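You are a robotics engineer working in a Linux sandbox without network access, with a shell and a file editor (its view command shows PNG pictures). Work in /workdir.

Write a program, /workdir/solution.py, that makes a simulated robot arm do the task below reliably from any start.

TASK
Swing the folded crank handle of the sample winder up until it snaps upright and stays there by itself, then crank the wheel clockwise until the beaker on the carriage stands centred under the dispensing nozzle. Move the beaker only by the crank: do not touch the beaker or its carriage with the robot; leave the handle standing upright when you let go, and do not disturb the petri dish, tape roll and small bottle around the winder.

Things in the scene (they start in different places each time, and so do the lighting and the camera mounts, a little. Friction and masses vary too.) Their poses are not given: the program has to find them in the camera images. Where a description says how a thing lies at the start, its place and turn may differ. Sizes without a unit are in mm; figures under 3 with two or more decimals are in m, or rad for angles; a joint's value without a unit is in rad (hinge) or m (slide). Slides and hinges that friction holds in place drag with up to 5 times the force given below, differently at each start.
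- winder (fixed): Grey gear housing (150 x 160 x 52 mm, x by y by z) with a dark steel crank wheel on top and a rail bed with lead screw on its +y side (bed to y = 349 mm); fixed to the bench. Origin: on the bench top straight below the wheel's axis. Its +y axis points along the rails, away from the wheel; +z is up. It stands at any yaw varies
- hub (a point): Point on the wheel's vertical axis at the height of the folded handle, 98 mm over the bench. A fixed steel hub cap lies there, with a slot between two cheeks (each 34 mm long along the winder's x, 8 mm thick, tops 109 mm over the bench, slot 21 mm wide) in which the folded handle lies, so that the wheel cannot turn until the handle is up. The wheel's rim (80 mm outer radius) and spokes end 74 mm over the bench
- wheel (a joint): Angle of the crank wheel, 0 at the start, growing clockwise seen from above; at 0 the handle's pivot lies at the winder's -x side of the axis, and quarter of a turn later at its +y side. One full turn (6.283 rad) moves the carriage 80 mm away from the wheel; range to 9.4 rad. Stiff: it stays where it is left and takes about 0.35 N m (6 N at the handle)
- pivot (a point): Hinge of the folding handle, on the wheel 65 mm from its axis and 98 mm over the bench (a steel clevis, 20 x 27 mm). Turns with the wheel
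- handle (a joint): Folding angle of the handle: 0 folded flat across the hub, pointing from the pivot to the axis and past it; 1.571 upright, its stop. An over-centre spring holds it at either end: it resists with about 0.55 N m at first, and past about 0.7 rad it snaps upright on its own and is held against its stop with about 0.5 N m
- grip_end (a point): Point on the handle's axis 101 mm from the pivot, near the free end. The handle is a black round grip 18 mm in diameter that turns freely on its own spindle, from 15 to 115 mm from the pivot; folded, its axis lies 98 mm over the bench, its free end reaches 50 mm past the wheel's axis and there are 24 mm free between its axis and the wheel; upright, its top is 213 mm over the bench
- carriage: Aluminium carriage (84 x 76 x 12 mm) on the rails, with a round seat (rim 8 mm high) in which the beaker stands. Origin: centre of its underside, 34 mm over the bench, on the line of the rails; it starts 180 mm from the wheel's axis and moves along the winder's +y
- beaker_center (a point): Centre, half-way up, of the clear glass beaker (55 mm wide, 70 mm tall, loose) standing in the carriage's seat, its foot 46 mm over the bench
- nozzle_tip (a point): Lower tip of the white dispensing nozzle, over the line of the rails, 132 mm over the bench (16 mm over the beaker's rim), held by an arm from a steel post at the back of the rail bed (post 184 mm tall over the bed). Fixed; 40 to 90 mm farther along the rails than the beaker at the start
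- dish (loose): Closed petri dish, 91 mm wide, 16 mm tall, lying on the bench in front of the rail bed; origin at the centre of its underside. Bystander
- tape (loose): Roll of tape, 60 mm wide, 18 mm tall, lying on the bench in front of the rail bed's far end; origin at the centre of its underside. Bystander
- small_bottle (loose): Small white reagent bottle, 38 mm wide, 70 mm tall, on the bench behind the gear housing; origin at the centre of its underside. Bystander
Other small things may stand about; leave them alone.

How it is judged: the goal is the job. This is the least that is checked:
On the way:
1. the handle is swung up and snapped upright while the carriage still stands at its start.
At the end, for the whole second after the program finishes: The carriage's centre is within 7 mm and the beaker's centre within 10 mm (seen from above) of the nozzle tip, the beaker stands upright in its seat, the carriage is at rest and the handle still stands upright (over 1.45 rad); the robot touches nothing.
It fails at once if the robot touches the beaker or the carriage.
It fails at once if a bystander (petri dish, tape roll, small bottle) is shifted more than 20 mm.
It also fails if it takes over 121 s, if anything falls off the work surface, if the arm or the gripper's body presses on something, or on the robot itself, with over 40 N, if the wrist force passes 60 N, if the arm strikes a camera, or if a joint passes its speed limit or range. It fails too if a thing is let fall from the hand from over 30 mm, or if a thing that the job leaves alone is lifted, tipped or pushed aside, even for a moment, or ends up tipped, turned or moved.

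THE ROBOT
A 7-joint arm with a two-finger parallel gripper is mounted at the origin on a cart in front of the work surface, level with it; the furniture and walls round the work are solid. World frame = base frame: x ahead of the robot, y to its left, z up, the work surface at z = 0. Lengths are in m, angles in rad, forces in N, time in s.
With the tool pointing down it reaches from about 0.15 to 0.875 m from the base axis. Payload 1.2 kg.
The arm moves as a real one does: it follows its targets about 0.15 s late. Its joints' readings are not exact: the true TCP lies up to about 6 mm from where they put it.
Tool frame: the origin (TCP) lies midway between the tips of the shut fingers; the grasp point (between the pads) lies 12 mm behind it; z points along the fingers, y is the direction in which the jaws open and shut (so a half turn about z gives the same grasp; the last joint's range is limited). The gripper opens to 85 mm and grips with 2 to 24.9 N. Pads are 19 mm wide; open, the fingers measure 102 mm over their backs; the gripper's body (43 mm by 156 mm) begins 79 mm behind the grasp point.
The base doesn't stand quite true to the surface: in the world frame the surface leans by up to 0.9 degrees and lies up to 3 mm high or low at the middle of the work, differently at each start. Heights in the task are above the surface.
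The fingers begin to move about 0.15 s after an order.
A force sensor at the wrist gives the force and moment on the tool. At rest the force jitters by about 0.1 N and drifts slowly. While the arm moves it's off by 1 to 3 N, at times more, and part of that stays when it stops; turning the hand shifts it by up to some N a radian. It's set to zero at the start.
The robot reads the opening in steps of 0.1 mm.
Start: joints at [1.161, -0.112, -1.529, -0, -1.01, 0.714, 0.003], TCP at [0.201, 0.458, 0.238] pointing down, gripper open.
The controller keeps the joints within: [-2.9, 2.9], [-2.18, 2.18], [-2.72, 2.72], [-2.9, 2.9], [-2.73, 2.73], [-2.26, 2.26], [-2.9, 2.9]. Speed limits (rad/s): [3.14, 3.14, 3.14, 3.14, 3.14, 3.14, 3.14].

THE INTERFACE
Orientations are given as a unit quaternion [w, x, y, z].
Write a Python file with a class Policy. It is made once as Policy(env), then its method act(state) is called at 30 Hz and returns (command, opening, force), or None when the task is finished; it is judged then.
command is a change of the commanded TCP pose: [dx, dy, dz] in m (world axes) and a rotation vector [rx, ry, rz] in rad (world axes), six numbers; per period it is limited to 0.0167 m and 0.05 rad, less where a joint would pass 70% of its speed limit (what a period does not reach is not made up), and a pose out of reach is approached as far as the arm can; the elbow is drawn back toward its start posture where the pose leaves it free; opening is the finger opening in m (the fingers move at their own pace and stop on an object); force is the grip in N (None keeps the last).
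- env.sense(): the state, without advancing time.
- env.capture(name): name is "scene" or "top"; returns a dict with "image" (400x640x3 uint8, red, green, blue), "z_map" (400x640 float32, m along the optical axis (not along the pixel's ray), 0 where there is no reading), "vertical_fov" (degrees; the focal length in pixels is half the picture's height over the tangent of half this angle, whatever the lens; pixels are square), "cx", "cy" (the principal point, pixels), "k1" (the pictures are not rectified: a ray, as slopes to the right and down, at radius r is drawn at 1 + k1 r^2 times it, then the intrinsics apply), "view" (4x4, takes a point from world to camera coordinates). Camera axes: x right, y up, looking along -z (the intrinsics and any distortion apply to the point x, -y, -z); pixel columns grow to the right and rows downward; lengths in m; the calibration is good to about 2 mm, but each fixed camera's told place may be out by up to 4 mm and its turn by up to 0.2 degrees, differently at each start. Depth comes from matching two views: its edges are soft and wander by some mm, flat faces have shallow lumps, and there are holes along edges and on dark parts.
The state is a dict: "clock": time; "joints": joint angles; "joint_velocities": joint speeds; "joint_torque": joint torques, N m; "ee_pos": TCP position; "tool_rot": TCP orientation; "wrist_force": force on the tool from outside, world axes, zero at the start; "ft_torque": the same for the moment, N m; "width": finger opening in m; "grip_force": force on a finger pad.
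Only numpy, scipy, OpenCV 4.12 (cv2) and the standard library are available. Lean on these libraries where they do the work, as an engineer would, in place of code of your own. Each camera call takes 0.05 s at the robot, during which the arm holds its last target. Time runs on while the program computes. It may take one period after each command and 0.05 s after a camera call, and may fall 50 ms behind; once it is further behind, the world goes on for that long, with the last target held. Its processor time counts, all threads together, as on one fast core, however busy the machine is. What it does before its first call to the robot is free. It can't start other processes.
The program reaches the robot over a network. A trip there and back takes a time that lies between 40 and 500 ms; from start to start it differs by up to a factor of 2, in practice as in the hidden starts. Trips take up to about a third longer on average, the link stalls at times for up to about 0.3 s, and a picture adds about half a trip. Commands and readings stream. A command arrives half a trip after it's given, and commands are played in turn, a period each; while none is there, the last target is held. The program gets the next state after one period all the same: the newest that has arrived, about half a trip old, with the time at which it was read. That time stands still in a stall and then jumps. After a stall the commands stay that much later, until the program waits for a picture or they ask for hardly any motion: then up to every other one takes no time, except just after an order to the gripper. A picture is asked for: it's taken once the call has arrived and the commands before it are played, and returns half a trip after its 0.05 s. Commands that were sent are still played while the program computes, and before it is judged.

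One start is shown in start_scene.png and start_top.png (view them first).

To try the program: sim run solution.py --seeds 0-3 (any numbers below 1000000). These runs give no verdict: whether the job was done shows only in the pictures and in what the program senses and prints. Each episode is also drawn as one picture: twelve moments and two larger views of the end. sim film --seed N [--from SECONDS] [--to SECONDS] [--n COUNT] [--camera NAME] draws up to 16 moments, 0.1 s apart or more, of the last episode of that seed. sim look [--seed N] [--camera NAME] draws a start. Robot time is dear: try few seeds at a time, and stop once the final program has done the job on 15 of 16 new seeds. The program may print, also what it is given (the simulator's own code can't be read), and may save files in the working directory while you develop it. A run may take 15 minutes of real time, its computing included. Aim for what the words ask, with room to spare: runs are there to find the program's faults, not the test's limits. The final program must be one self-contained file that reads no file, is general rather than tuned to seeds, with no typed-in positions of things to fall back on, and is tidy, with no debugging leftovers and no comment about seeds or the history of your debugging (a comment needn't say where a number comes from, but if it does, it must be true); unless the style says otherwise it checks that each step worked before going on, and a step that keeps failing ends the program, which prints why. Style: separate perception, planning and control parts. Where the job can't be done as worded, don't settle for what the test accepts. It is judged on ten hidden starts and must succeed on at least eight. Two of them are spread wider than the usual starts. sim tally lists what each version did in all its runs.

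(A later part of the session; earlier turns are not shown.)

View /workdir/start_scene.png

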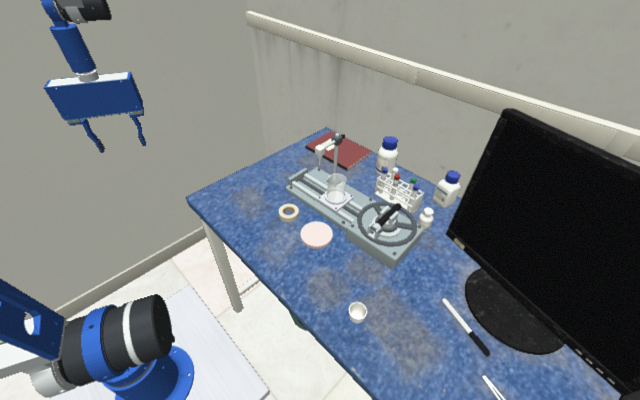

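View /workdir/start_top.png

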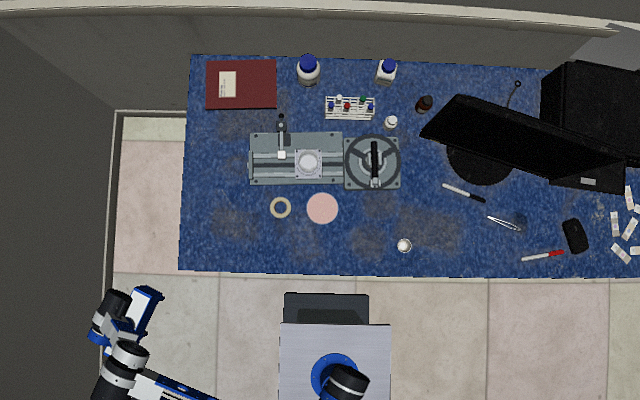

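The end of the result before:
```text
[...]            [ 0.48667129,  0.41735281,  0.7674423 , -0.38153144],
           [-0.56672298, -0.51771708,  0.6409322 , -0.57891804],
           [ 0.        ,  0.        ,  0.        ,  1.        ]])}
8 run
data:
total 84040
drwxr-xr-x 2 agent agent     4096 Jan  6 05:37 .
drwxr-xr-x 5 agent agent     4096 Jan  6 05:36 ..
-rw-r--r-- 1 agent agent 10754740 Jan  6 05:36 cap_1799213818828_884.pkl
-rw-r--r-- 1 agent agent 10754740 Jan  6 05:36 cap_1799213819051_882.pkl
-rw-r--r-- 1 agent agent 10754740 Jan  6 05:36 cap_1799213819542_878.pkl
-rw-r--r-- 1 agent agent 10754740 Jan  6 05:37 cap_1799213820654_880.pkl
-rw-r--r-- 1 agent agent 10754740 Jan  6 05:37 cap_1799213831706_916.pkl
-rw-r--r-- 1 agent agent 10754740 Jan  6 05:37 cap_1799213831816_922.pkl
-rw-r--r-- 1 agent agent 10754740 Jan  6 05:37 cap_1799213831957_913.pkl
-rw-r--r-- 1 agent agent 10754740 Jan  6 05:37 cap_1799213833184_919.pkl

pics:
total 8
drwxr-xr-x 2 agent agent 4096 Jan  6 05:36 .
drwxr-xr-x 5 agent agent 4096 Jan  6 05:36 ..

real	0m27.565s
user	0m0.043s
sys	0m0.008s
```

```bash
cd /workdir; cat > dev/v1.py <<'E'
import numpy as np,cv2,pickle,glob
fs=sorted(glob.glob('data/cap*'))
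D=[pickle.load(open(f,'rb')) for f in fs]
for n in('top','scene'):
    ims=[d[n][0]['image'][...,::-1] for d in D]
    cv2.imwrite('pics/all_%s.png'%n,np.vstack([np.hstack(ims[i:i+2]) for i in range(0,8,2)]))
d=D[0]
rows=[]
for n,(x,y) in(('top',(230,90)),('scene',(260,120))):
    c=d[n][0]
    im=np.mean([k['image'] for k in d[n]],0).astype(np.uint8)[...,::-1]
    z=c['z_map'];H,W=z.shape
    f=200/np.tan(np.radians(c['vertical_fov'])/2)
    u,v=np.meshgrid(np.arange(W),np.arange(H))
    a=(u-c['cx'])/f;b=(v-c['cy'])/f;xx,yy=a.copy(),b.copy()
    for i in range(10):
        s=1+c['k1']*(xx**2+yy**2);xx=a/s;yy=b/s
    P=np.stack([xx*z,-yy*z,-z,np.ones_like(z)],-1)@np.linalg.inv(c['view']).T
    h=cv2.applyColorMap(np.clip((P[...,2]+.01)/.2*255,0,255).astype(np.uint8),cv2.COLORMAP_TURBO);h[z==0]=0
    rows.append(np.hstack([cv2.resize(k[y:y+150,x:x+200],None,fx=4.5,fy=4.5,interpolation=i) for k,i in((im,cv2.INTER_CUBIC),(h,cv2.INTER_NEAREST))]))
    z2=d[n][1]['z_map'];m=(z>0)&(z2>0);print(np.percentile(abs(z-z2)[m],[50,90]),np.std(c['image'].astype(float)-d[n][1]['image']))
cv2.imwrite('pics/z.png',np.vstack(rows))
E
python3 dev/v1.py
```

View /workdir/pics/all_top.png

View /workdir/pics/all_scene.png

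View /workdir/pics/z.png

```text
[0.00466132 0.01358569] 4.4110337594836455
[0.0018723 0.0062607] 2.2368820915008145
```

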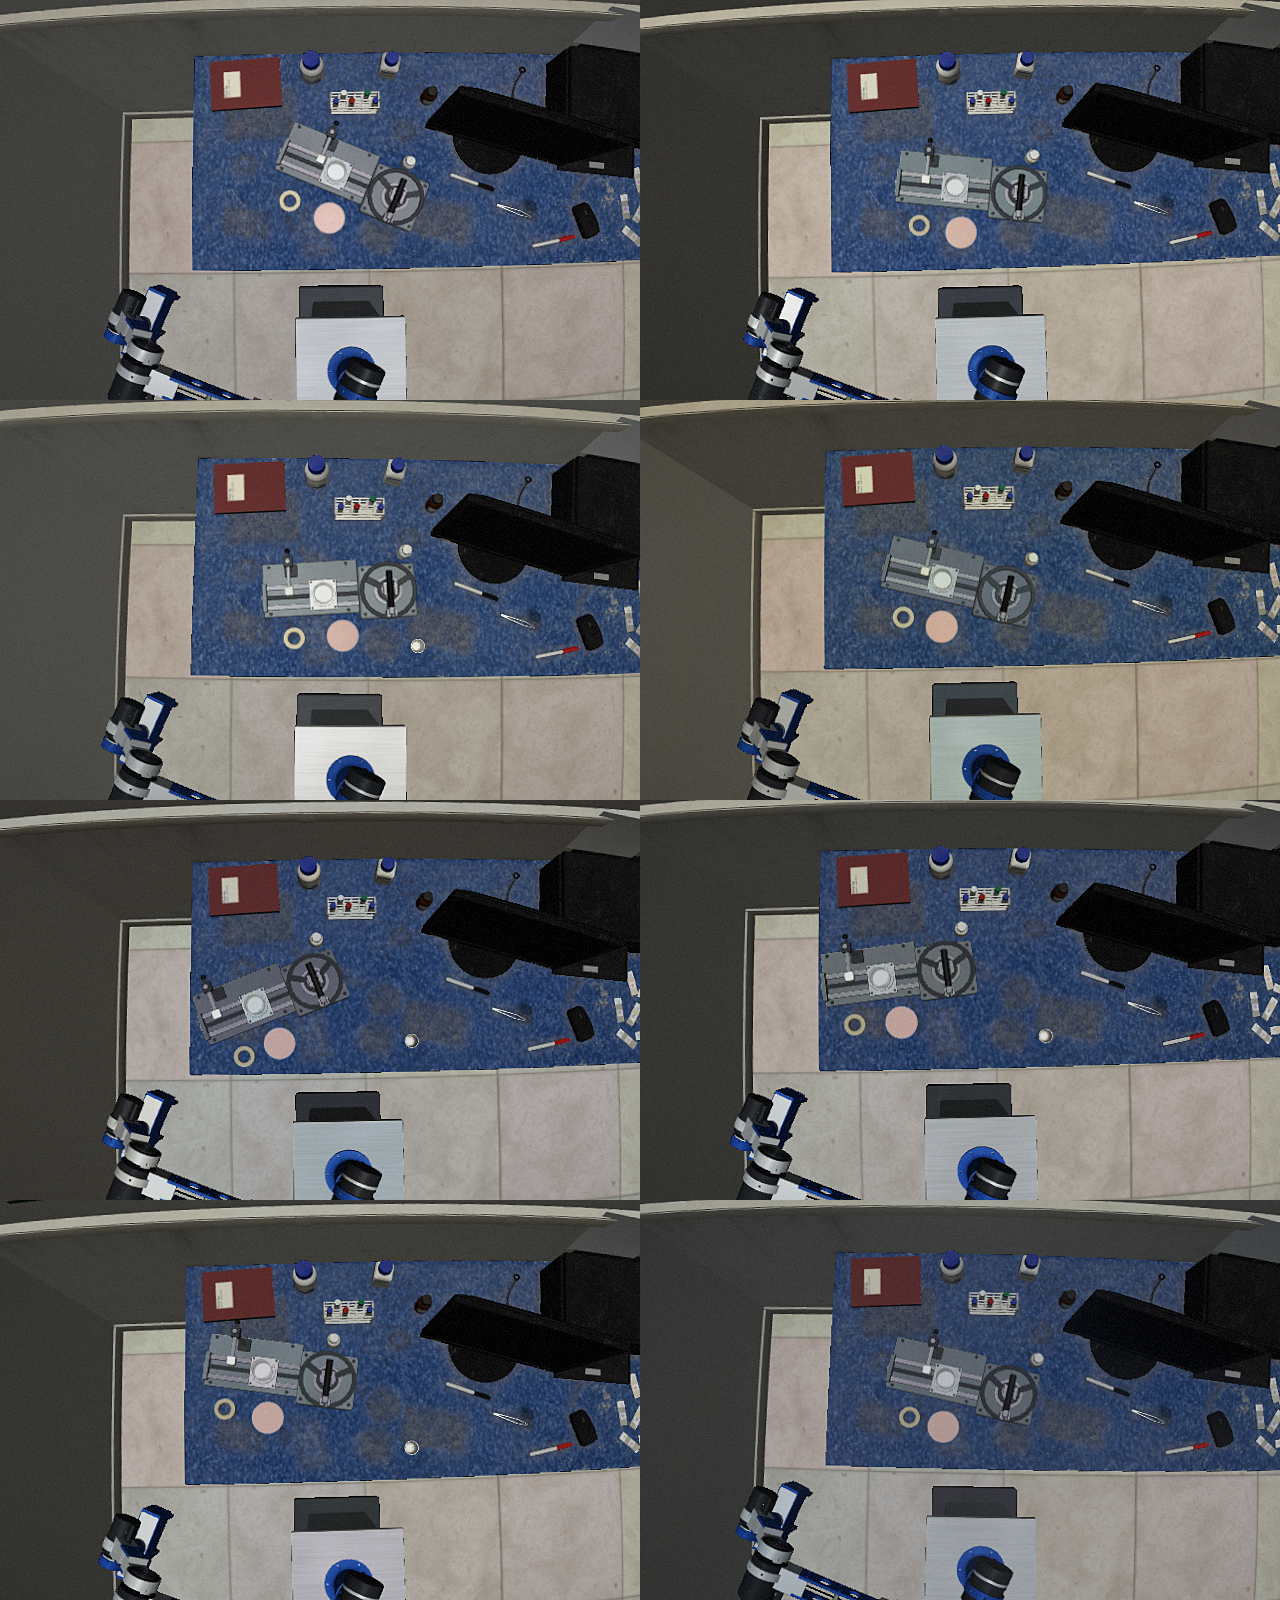

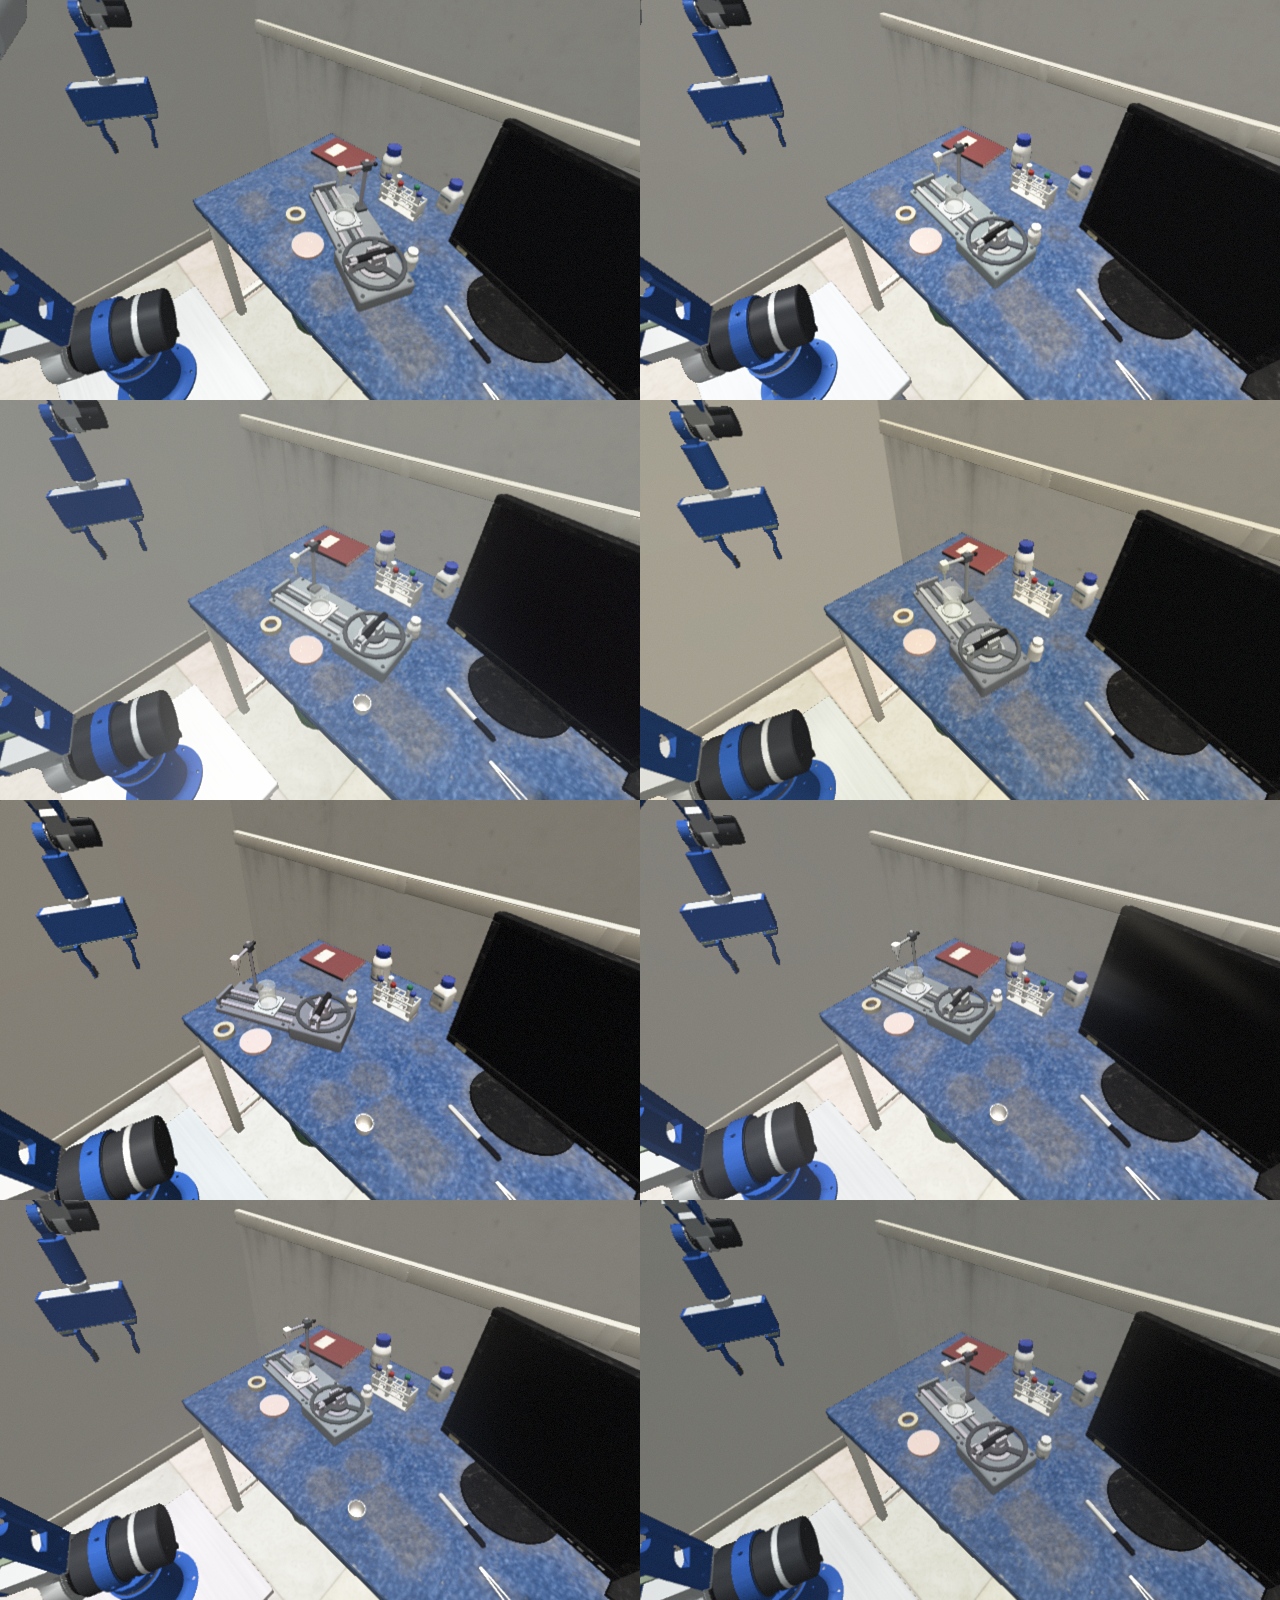

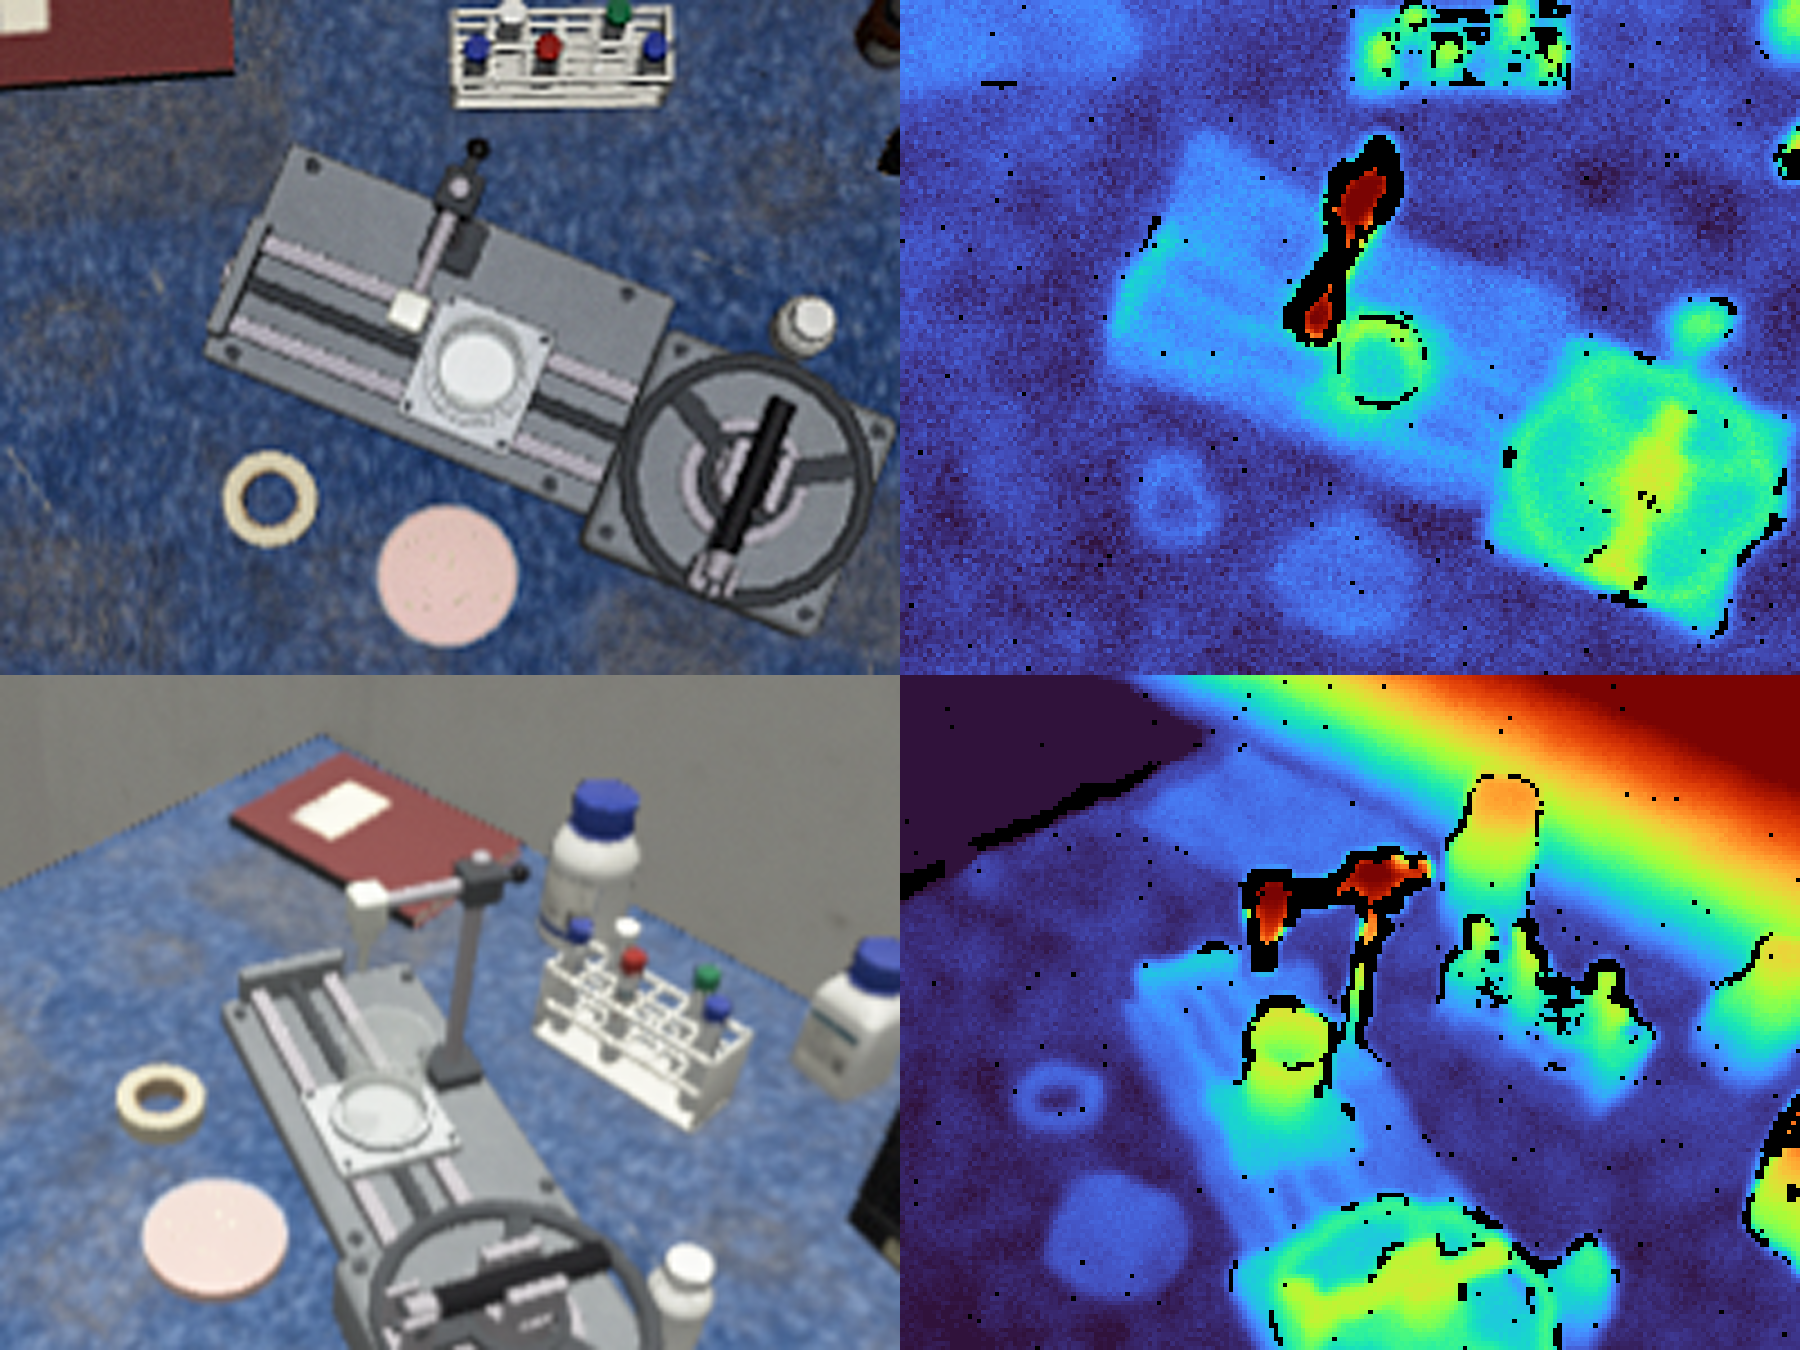

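```bash
cd /workdir; cat > dev/per0.py <<'E'
import numpy as np,cv2,pickle,glob,time
from scipy import ndimage
class View:
    def __init__(s,shots):
        c=shots[0]
        s.image=np.mean([k['image'] for k in shots],0).astype(np.float32)
        z=np.stack([k['z_map'] for k in shots]);n=(z>0).sum(0)
        s.depth=z.sum(0)/np.maximum(n,1)
        s.f=s.depth.shape[0]/2/np.tan(np.radians(c['vertical_fov'])/2)
        s.c=np.array([c['cx'],c['cy']]);s.k1=c['k1'];s.view=np.array(c['view'])
    def project(s,P):
        q=P@s.view[:3,:3].T+s.view[:3,3]
        r=np.stack([q[...,0],-q[...,1]],-1)/-q[...,2:]
        return s.c+s.f*r*(1+s.k1*(r**2).sum(-1,keepdims=True))
    def cloud(s):
        v,u=np.nonzero(s.depth);z=s.depth[v,u]
        d=(np.c_[u,v]-s.c)/s.f;r=d
        for i in range(8): r=d/(1+s.k1*(r**2).sum(-1,keepdims=True))
        q=np.c_[r[:,0]*z,-r[:,1]*z,-z]
        return (q-s.view[:3,3])@s.view[:3,:3]
def plane(P):
    P=P[(P[:,0]>.3)&(P[:,0]<.85)&(abs(P[:,1])<.45)]
    A=np.c_[P[:,:2],np.ones(len(P))];w=np.zeros(3)
    for t in(.02,.012,.008,.006,.006):
        m=abs(P[:,2]-A@w)<t;w=np.linalg.lstsq(A[m],P[m,2],rcond=None)[0]
    return w
def coarse(P,w):
    cell=.005;lo=np.array([0.,-.7]);sh=(220,300)
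    h=P[:,2]-P[:,:2]@w[:2]-w[2];ij=np.round((P[:,:2]-lo)/cell).astype(int)
    m=(ij>=0).all(1)&(ij<sh).all(1)
    k=np.ravel_multi_index(ij[m].T,sh);n=np.bincount(k,minlength=sh[0]*sh[1])
    H=(np.bincount(k,np.clip(h[m],0,.12),sh[0]*sh[1])/np.maximum(n,1)).reshape(sh).astype(np.float32)
    R=76;g=np.arange(-R,R+1)*cell;X,Y=np.meshgrid(g,g,indexing='ij');best=(9e9,)
    for a in np.radians(np.arange(0,360,3)):
        x=np.cos(a)*X+np.sin(a)*Y;y=-np.sin(a)*X+np.cos(a)*Y
        T=np.zeros_like(x);M=(abs(x)<.1)&(y>-.105)&(y<.36)
        T[(x>-.055)&(x<.09)&(y>0)&(y<.349)]=.018
        T[(abs(x)<.075)&(abs(y)<.08)]=.062
        T[(abs(x)<.042)&(abs(y-.18)<.038)]=.055
        T[(x>-.075)&(x<.05)&(abs(y)<.012)]=.1
        Hp=np.pad(H,R);M=M.astype(np.float32)
        S=cv2.matchTemplate(Hp*Hp,M,cv2.TM_CCORR)-2*cv2.matchTemplate(Hp,(T*M).astype(np.float32),cv2.TM_CCORR)+(T*T*M).sum()
        S/=M.sum();i=np.unravel_index(S.argmin(),S.shape)
        if S[i]<best[0]:best=(S[i],*(lo+np.array(i)*cell),a)
    return best
def frame(w,x,y,a):
    n=np.array([-w[0],-w[1],1]);n/=np.linalg.norm(n)
    ex=np.array([np.cos(a),np.sin(a),0]);ex-=n*(ex@n);ex/=np.linalg.norm(ex)
    return np.c_[ex,np.cross(n,ex),n],np.array([x,y,w@[x,y,1]])
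def rect(V,R,o,z,s=.0005):
    x,y=np.meshgrid(np.arange(.13,-.11,-s),np.arange(.37,-.1,-s),indexing='ij')
    uv=V.project(np.stack([x,y,0*x+z],-1)@R.T+o).astype(np.float32)
    return cv2.remap(V.image,uv[...,0],uv[...,1],cv2.INTER_CUBIC)
if __name__=='__main__':
    ims=[]
    for f in sorted(glob.glob('data/cap*')):
        d=pickle.load(open(f,'rb'));V=View(d['top']);S=View(d['scene'])
        t=time.time();P=V.cloud();w=plane(P);w2=plane(S.cloud());b=coarse(P,w);print(np.round(b,4),w.round(4),w2.round(4),(w@[b[1],b[2],1]).round(4),(w2@[b[1],b[2],1]).round(4),time.time()-t)
        Q=np.r_[P,S.cloud()];Q=Q[(Q[:,2]>.22)&(Q[:,2]<.6)&(Q[:,0]>.3)&(Q[:,1]<.05)&(Q[:,0]<.8)];r=np.hypot(Q[:,0]-b[1],Q[:,1]-b[2]);i=np.argsort(r)[20];print('   nearest tall',r[i].round(3),Q[i].round(3))
        ims.append(rect(V,*frame(w,*b[1:]),.05))
    cv2.imwrite('pics/r.png',np.vstack([np.hstack(ims[i:i+2]) for i in range(0,8,2)])[...,::-1])
E
python3 dev/per0.py
```

View /workdir/pics/r.png

```text
[ 3.0000e-04  4.9500e-01 -1.3000e-01  5.9167e+00] [ 0.0126  0.0007 -0.0047] [ 0.0181  0.0036 -0.0134] 0.0014 -0.0049 1.0463757514953613
   nearest tall 0.205 [ 0.677 -0.225  0.375]
[ 3.0000e-04  5.0500e-01 -9.0000e-02  6.1785e+00] [0.0052 0.0117 0.0036] [ 0.0053  0.016  -0.0045] 0.0052 -0.0032 0.947568416595459
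   nearest tall 0.218 [ 0.678 -0.222  0.227]
[ 3.00e-04  5.35e-01 -1.00e-01  5.24e-02] [-0.0005  0.0075  0.0049] [-0.0022  0.0138  0.0078] 0.0038 0.0052 0.8045597076416016
   nearest tall 0.194 [ 0.683 -0.225  0.322]
[ 3.0000e-04  4.9000e-01 -5.5000e-02  6.0737e+00] [-0.0124  0.0016  0.0063] [-0.01    0.0038  0.0041] 0.0002 -0.001 1.0410504341125488
   nearest tall 0.253 [ 0.686 -0.215  0.311]
[2.000e-04 5.500e-01 9.000e-02 3.665e-01] [ 0.0023  0.0123 -0.0039] [-0.0003  0.0131 -0.0011] -0.0015 -0.0001 0.6866047382354736
   nearest tall 0.341 [ 0.686 -0.223  0.368]
[3.000e-04 5.650e-01 9.000e-02 1.571e-01] [ 0.0082  0.0107 -0.0054] [ 0.0093  0.0145 -0.0009] 0.0002 0.0056 0.881756067276001
   nearest tall 0.33 [ 0.678 -0.22   0.317]
[3.0000e-04 5.7000e-01 5.0000e-02 6.1261e+00] [-0.0108 -0.001   0.008 ] [-0.0082 -0.002   0.0094] 0.0018 0.0047 1.0125768184661865
   nearest tall 0.289 [ 0.681 -0.216  0.359]
[ 3.0000e-04  5.0500e-01 -6.5000e-02  6.0737e+00] [-0.0083 -0.0003  0.0128] [-0.0063  0.0056  0.0079] 0.0087 0.0044 1.0272748470306396
   nearest tall 0.24 [ 0.687 -0.222  0.337]
[ WARN:0@9.412] global loadsave.cpp:1063 imwrite_ Unsupported depth image for selected encoder is fallbacked to CV_8U.
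```

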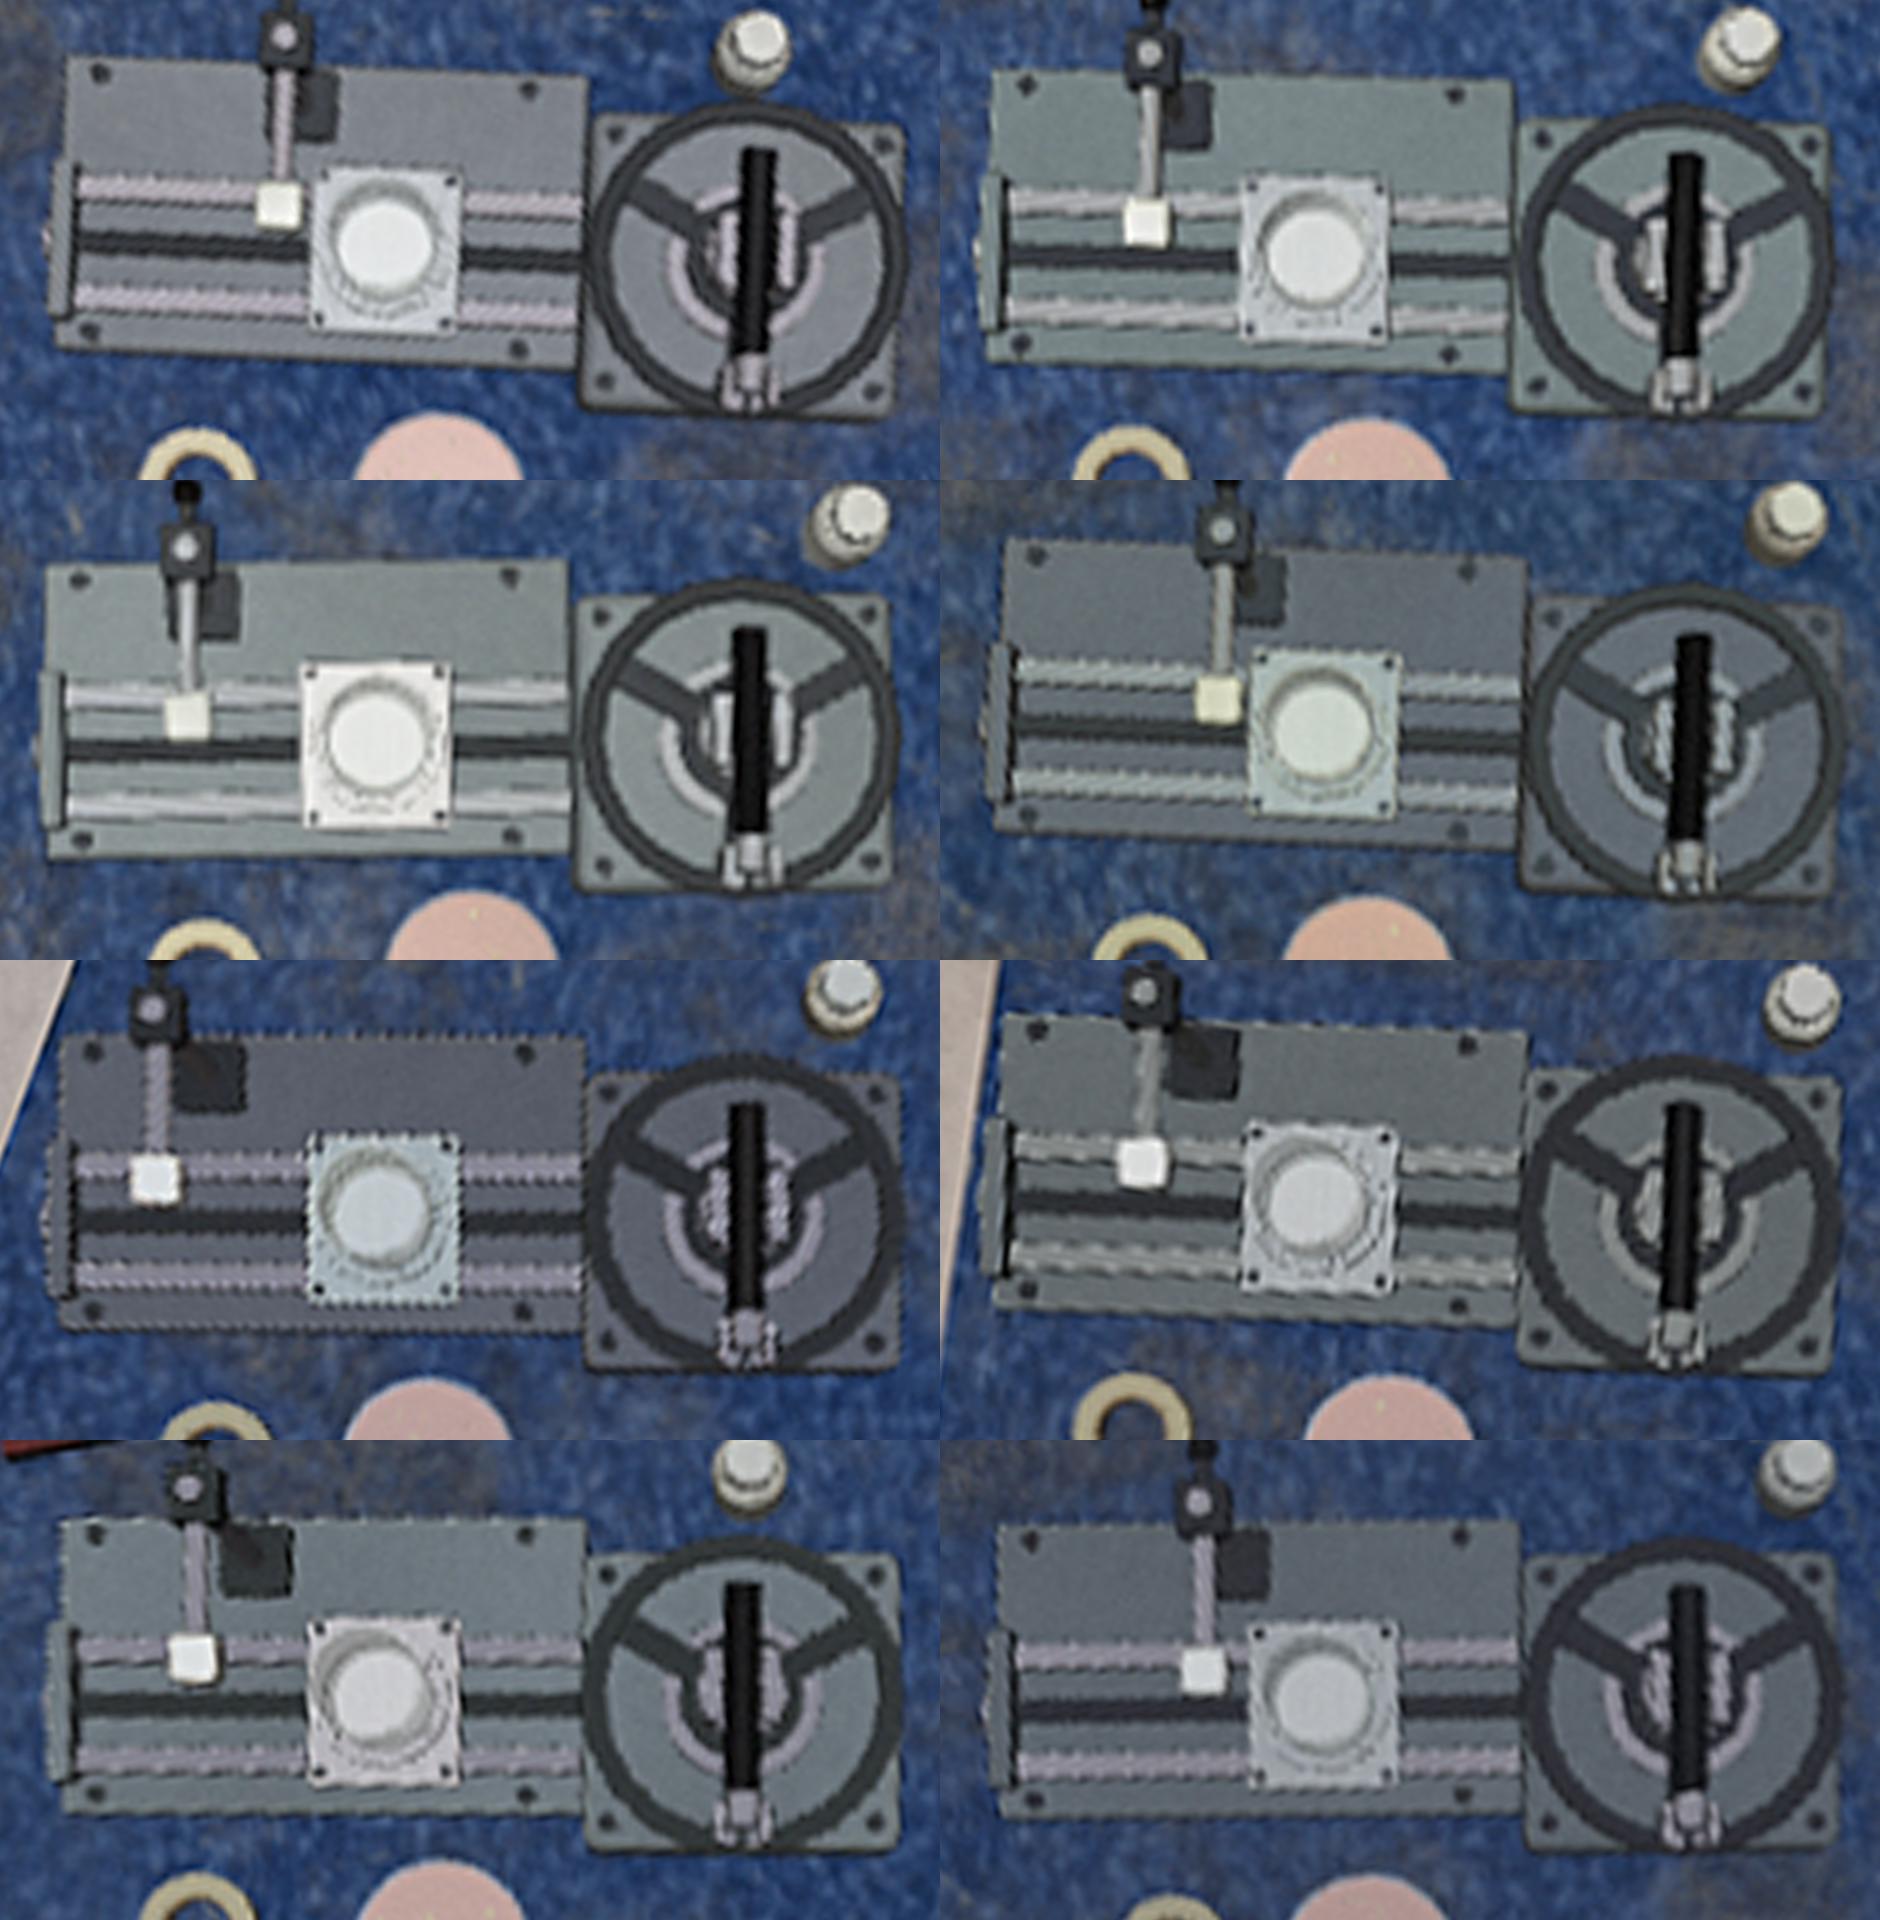

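```bash
cd /workdir; cat > dev/per1.py <<'E'
from per0 import *
from scipy import optimize
def line(a,b,n): return np.linspace(a,b,n)
def pairs():
    D=[];L=[]
    def edge(p,n,d=.002):
        D.append(p-d*np.asarray(n));L.append(p+d*np.asarray(n))
    t=np.radians(np.arange(0,360,6));t=t[abs(t-np.pi)>.3];n=np.c_[np.cos(t),np.sin(t),0*t]
    edge(n*.070+[0,0,.070],-n);edge(n*.080+[0,0,.070],n)
    for s in(-1,1):
        edge(line([-.047,s*.009,.098],[.047,s*.009,.098],24),[0,s,0])
        edge(line([-.04,.18+s*.038,.046],[.04,.18+s*.038,.046],14),[0,-s,0])
        edge(line([s*.042,.145,.046],[s*.042,.215,.046],14),[-s,0,0])
        edge(line([s*.005,.09,.026],[s*.005,.135,.026],8),[s,0,0])
        edge(line([s*.005,.23,.026],[s*.005,.33,.026],18),[s,0,0])
        edge(line([s*.05,-.006,.098],[s*.05,.006,.098],5),[s,0,0])
    return np.vstack(D),np.vstack(L)
def samp(V,P):
    uv=V.project(P);return ndimage.map_coordinates(V.g,[uv[...,1],uv[...,0]],order=1,mode='nearest')
def fine(V,w,b):
    V.g=cv2.GaussianBlur(np.log(V.image.mean(2)+15),(0,0),.7)
    D,L=pairs();A=np.stack([D,L])
    def sc(p):
        R,o=frame(w,p[0],p[1],p[2]*5);g=samp(V,A@R.T+o);return -np.tanh((g[1]-g[0])/.4).mean()
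    p0=np.array([b[0],b[1],b[2]/5]);g=np.arange(-5,6)*.003
    p=min((p0+[i,j,k] for i in g for j in g for k in g[2:-2]),key=sc)
    r=optimize.minimize(sc,p,method='Nelder-Mead',options=dict(initial_simplex=p+np.r_[np.zeros((1,3)),np.eye(3)*.002],xatol=5e-5,fatol=1e-5))
    return r.x*[1,1,5],-r.fun
ims=[];ims2=[];F=[]
for f in sorted(glob.glob('data/cap*')):
    d=pickle.load(open(f,'rb'));V=View(d['top']);S=View(d['scene'])
    P=V.cloud();w=plane(P);w2=plane(S.cloud());b=coarse(P,w)[1:]
    p,s=fine(V,w,b);p2,s2=fine(S,w2,p);print(p.round(4),round(s,2),((p2-p)*1000).round(1),round(s2,2))
    F.append((V,frame(w,*p),S,frame(w2,*p2)))
pickle.dump(F,open('data/F.pkl','wb'))
for z,n in((.046,'a'),(.2,'b')):
  cv2.imwrite('pics/r%s.png'%n,np.vstack([np.hstack([rect(V,*a,z),rect(S,*b,z)]) for V,a,S,b in F[::2]])[...,::-1].clip(0,255).astype(np.uint8))
E
cd dev; ln -sfn ../data data; ln -sfn ../pics pics; python3 per1.py
```

View /workdir/pics/rb.png

```text
[ 0.4924 -0.13    5.8714] 0.6 [1.3 3.6 1.5] 0.41
[ 0.5018 -0.0859  6.1522] 0.59 [-3.6  1.6  8.1] 0.41
[ 0.5341 -0.0976  0.0594] 0.64 [-5.7 -2.1  3.3] 0.39
[ 0.4859 -0.0541  6.0307] 0.55 [ 4.8 -4.9  4.2] 0.35
[0.5507 0.0898 0.3614] 0.62 [-3.  -0.2  3.1] 0.37
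[0.5647 0.0912 0.1178] 0.64 [-1.7 -2.8  2. ] 0.29
[0.5697 0.0497 6.1227] 0.63 [-0.8 -5.8  7.4] 0.31
[ 0.5046 -0.065   6.081 ] 0.59 [3.6 4.1 5.1] 0.4
```

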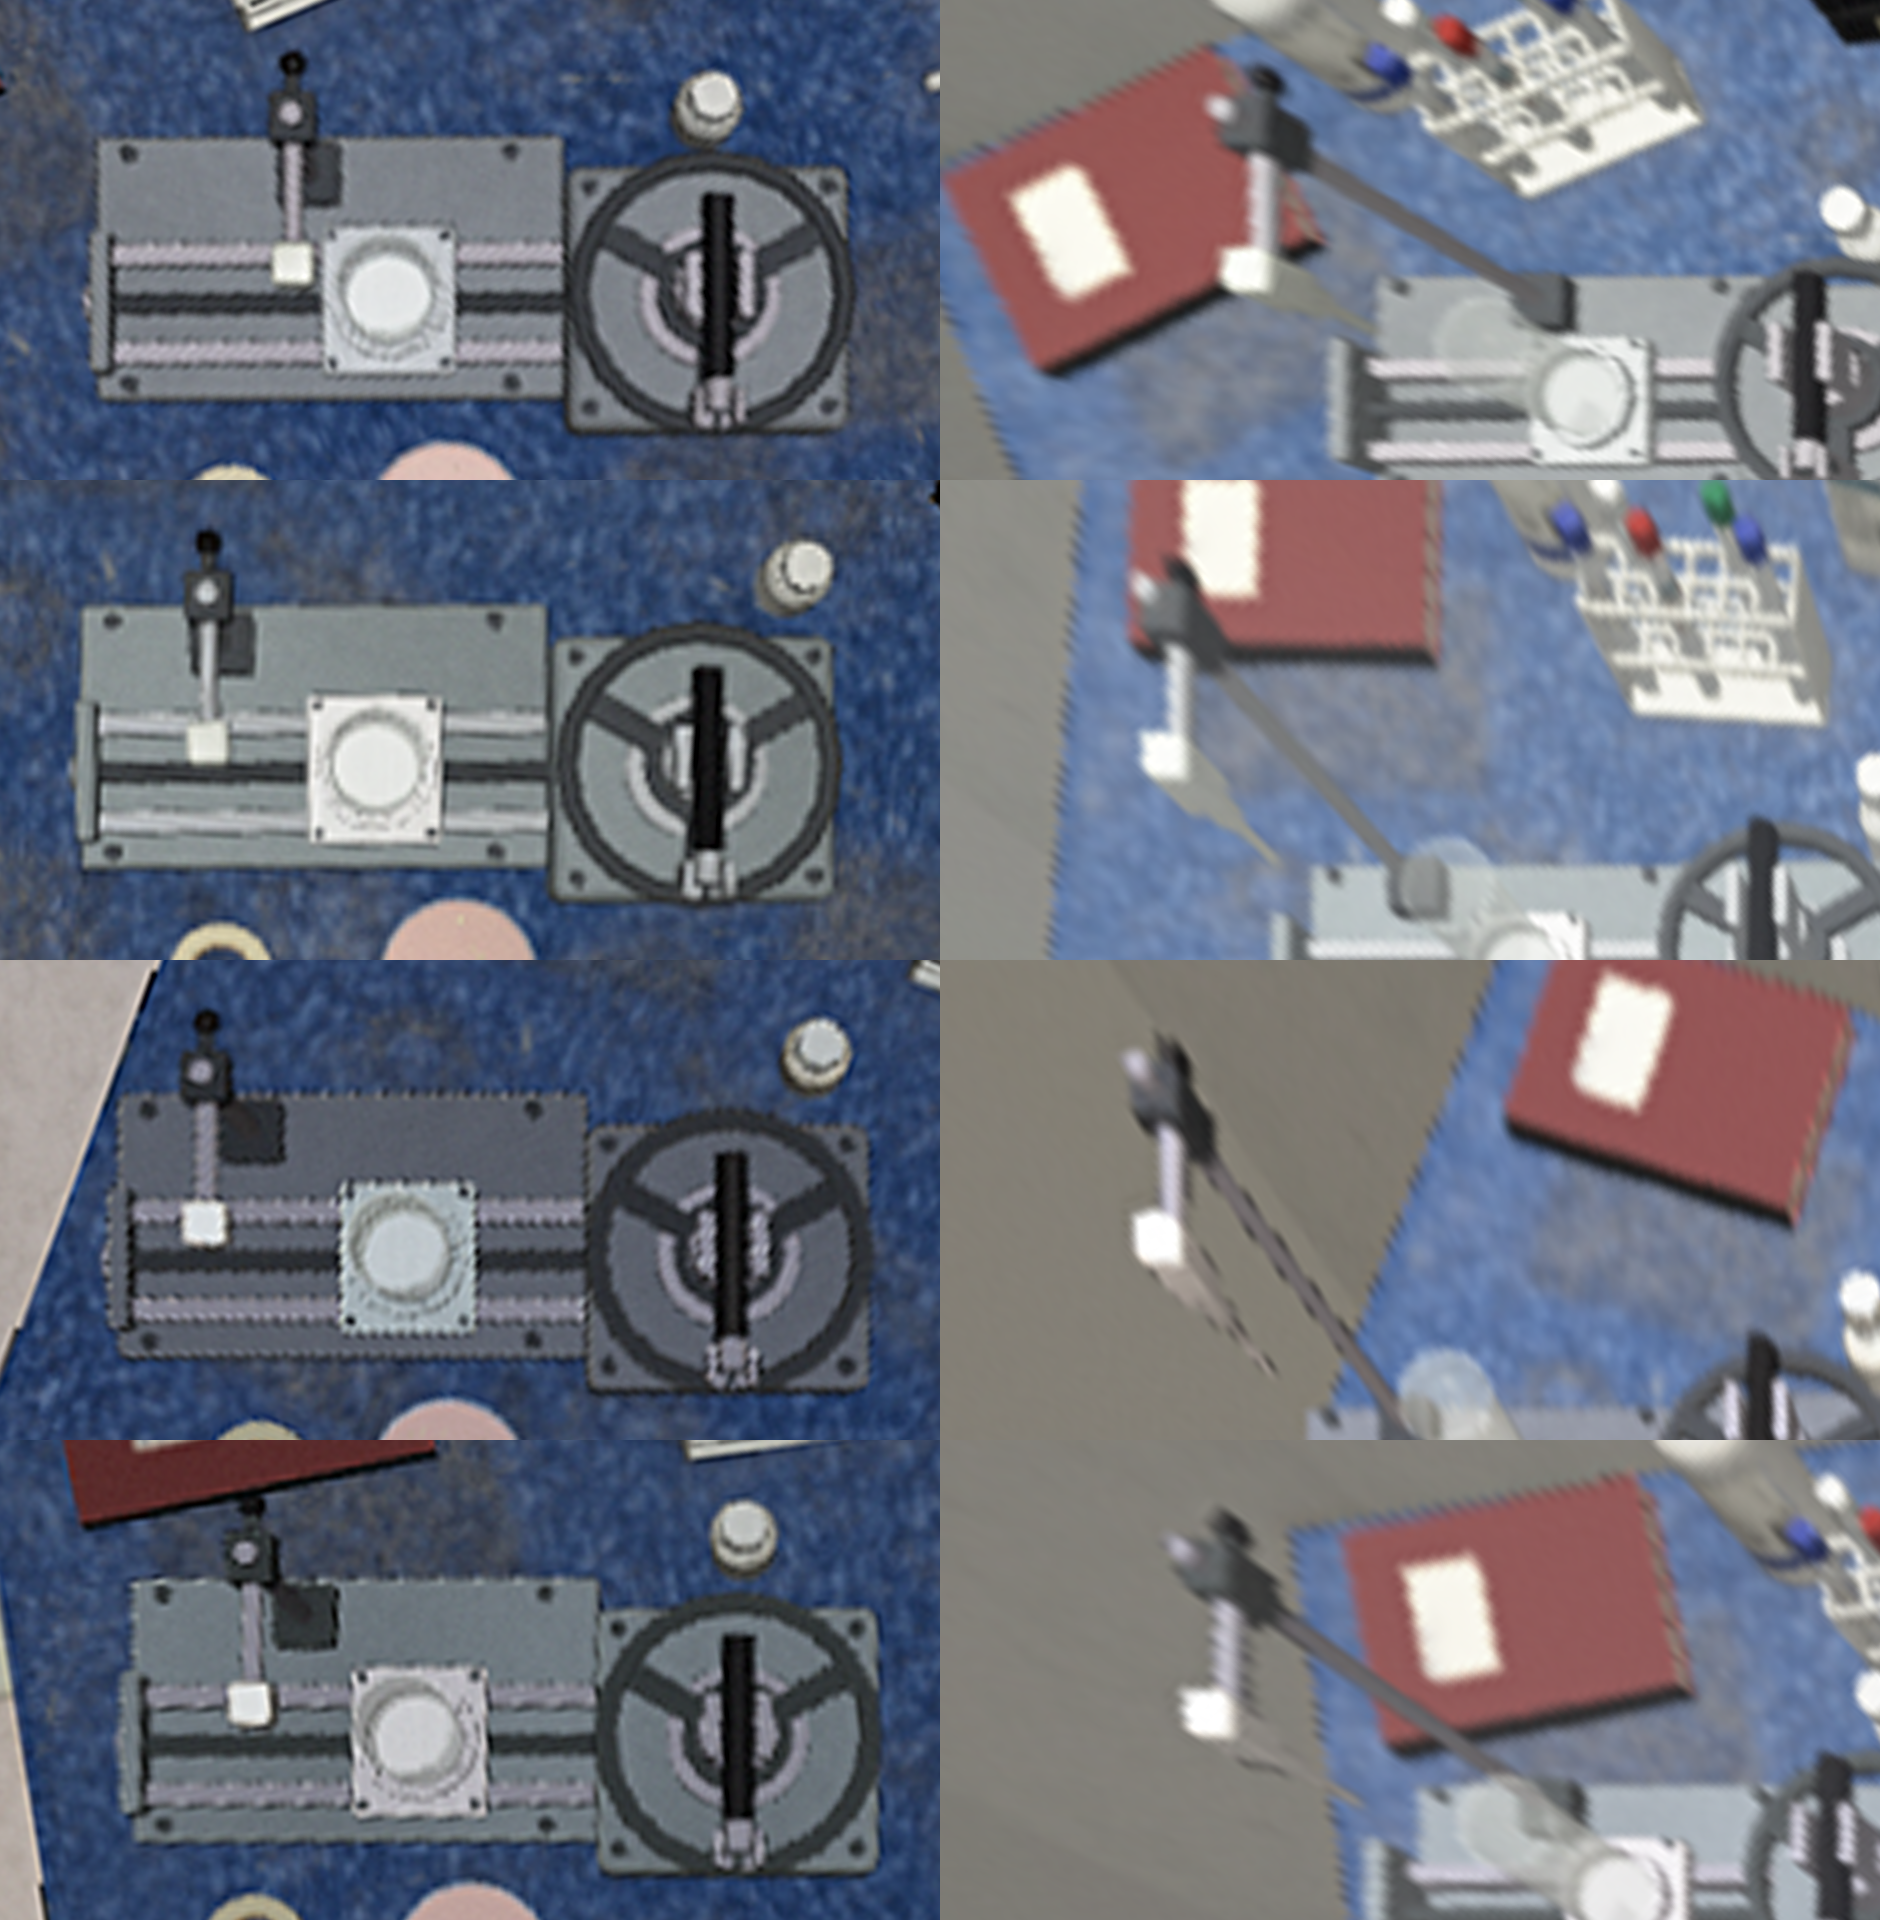

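```bash
cd /workdir/dev; cat > per2.py <<'E'
from per0 import *
F=pickle.load(open('data/F.pkl','rb'))
def samp(V,P):
    uv=V.project(P);return ndimage.map_coordinates(V.g,[uv[...,1],uv[...,0]],order=1,mode='nearest')
t=np.linspace(-.008,.008,7);h=.0105
D=[];L=[]
for n in np.array([[1,0,0],[-1,0,0],[0,1,0],[0,-1,0]]):
    p=n*h+t[:,None]*np.cross(n,[0,0,1]);D.append(p+.0025*n);L.append(p-.0025*n)
A=np.stack([np.vstack(D),np.vstack(L)])
X,Y=np.meshgrid(np.arange(-.02,.02,.00025),np.arange(.2,.3,.00025));C=np.c_[X.ravel(),Y.ravel(),0*X.ravel()]
for V,a,S,b in F:
    out=[]
    for z in(.184,.188,.192):
        for W,(R,o) in((V,a),(S,b)):
            g=samp(W,(A[:,None]+(C+[0,0,z])[None,:,None])@R.T+o);s=np.tanh((g[1]-g[0])/.4).mean(-1);i=s.argmax()
            out.append('%5.1f %5.1f (%.2f)'%(*C[i,:2]*1000,s[i]))
        out.append('|')
    print(*out)
E
python3 per2.py
```

```text
  0.0 225.3 (0.75)   4.8 237.5 (0.64) |  -0.5 225.0 (0.74)   2.5 232.8 (0.65) |  -1.2 225.0 (0.74)   0.3 227.8 (0.65) |
  0.0 253.8 (0.81)   6.8 263.8 (0.52) |  -0.5 253.3 (0.81)   3.5 258.8 (0.52) |  -1.0 253.0 (0.81)   0.3 254.0 (0.53) |
  0.0 268.0 (0.67)   8.5 275.0 (0.50) |  -0.5 267.8 (0.67)   4.8 270.8 (0.50) |  -1.0 267.5 (0.67)   0.8 266.5 (0.51) |
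  1.0 221.5 (0.79)   6.5 232.0 (0.53) |   0.5 221.3 (0.79)   3.8 227.0 (0.54) |   0.0 221.0 (0.79)   1.3 222.0 (0.54) |
  0.5 270.8 (0.89)  11.0 278.5 (0.54) |  -0.2 270.3 (0.89)   6.3 274.3 (0.54) |  -0.7 269.5 (0.89)   1.3 270.0 (0.55) |
  0.8 245.3 (0.88)   9.3 251.8 (0.49) |   0.0 244.5 (0.88)   4.8 246.3 (0.49) |  -0.5 243.8 (0.88)   0.0 241.0 (0.50) |
  0.8 248.5 (0.86)   6.8 258.8 (0.54) |   0.3 247.8 (0.86)   3.5 253.0 (0.55) |  -0.5 247.0 (0.86)   0.3 247.3 (0.56) |
  0.5 225.8 (0.81)   7.5 237.5 (0.61) |   0.0 225.3 (0.81)   4.5 233.0 (0.62) |  -0.5 225.0 (0.81)   1.8 228.3 (0.62) |
```

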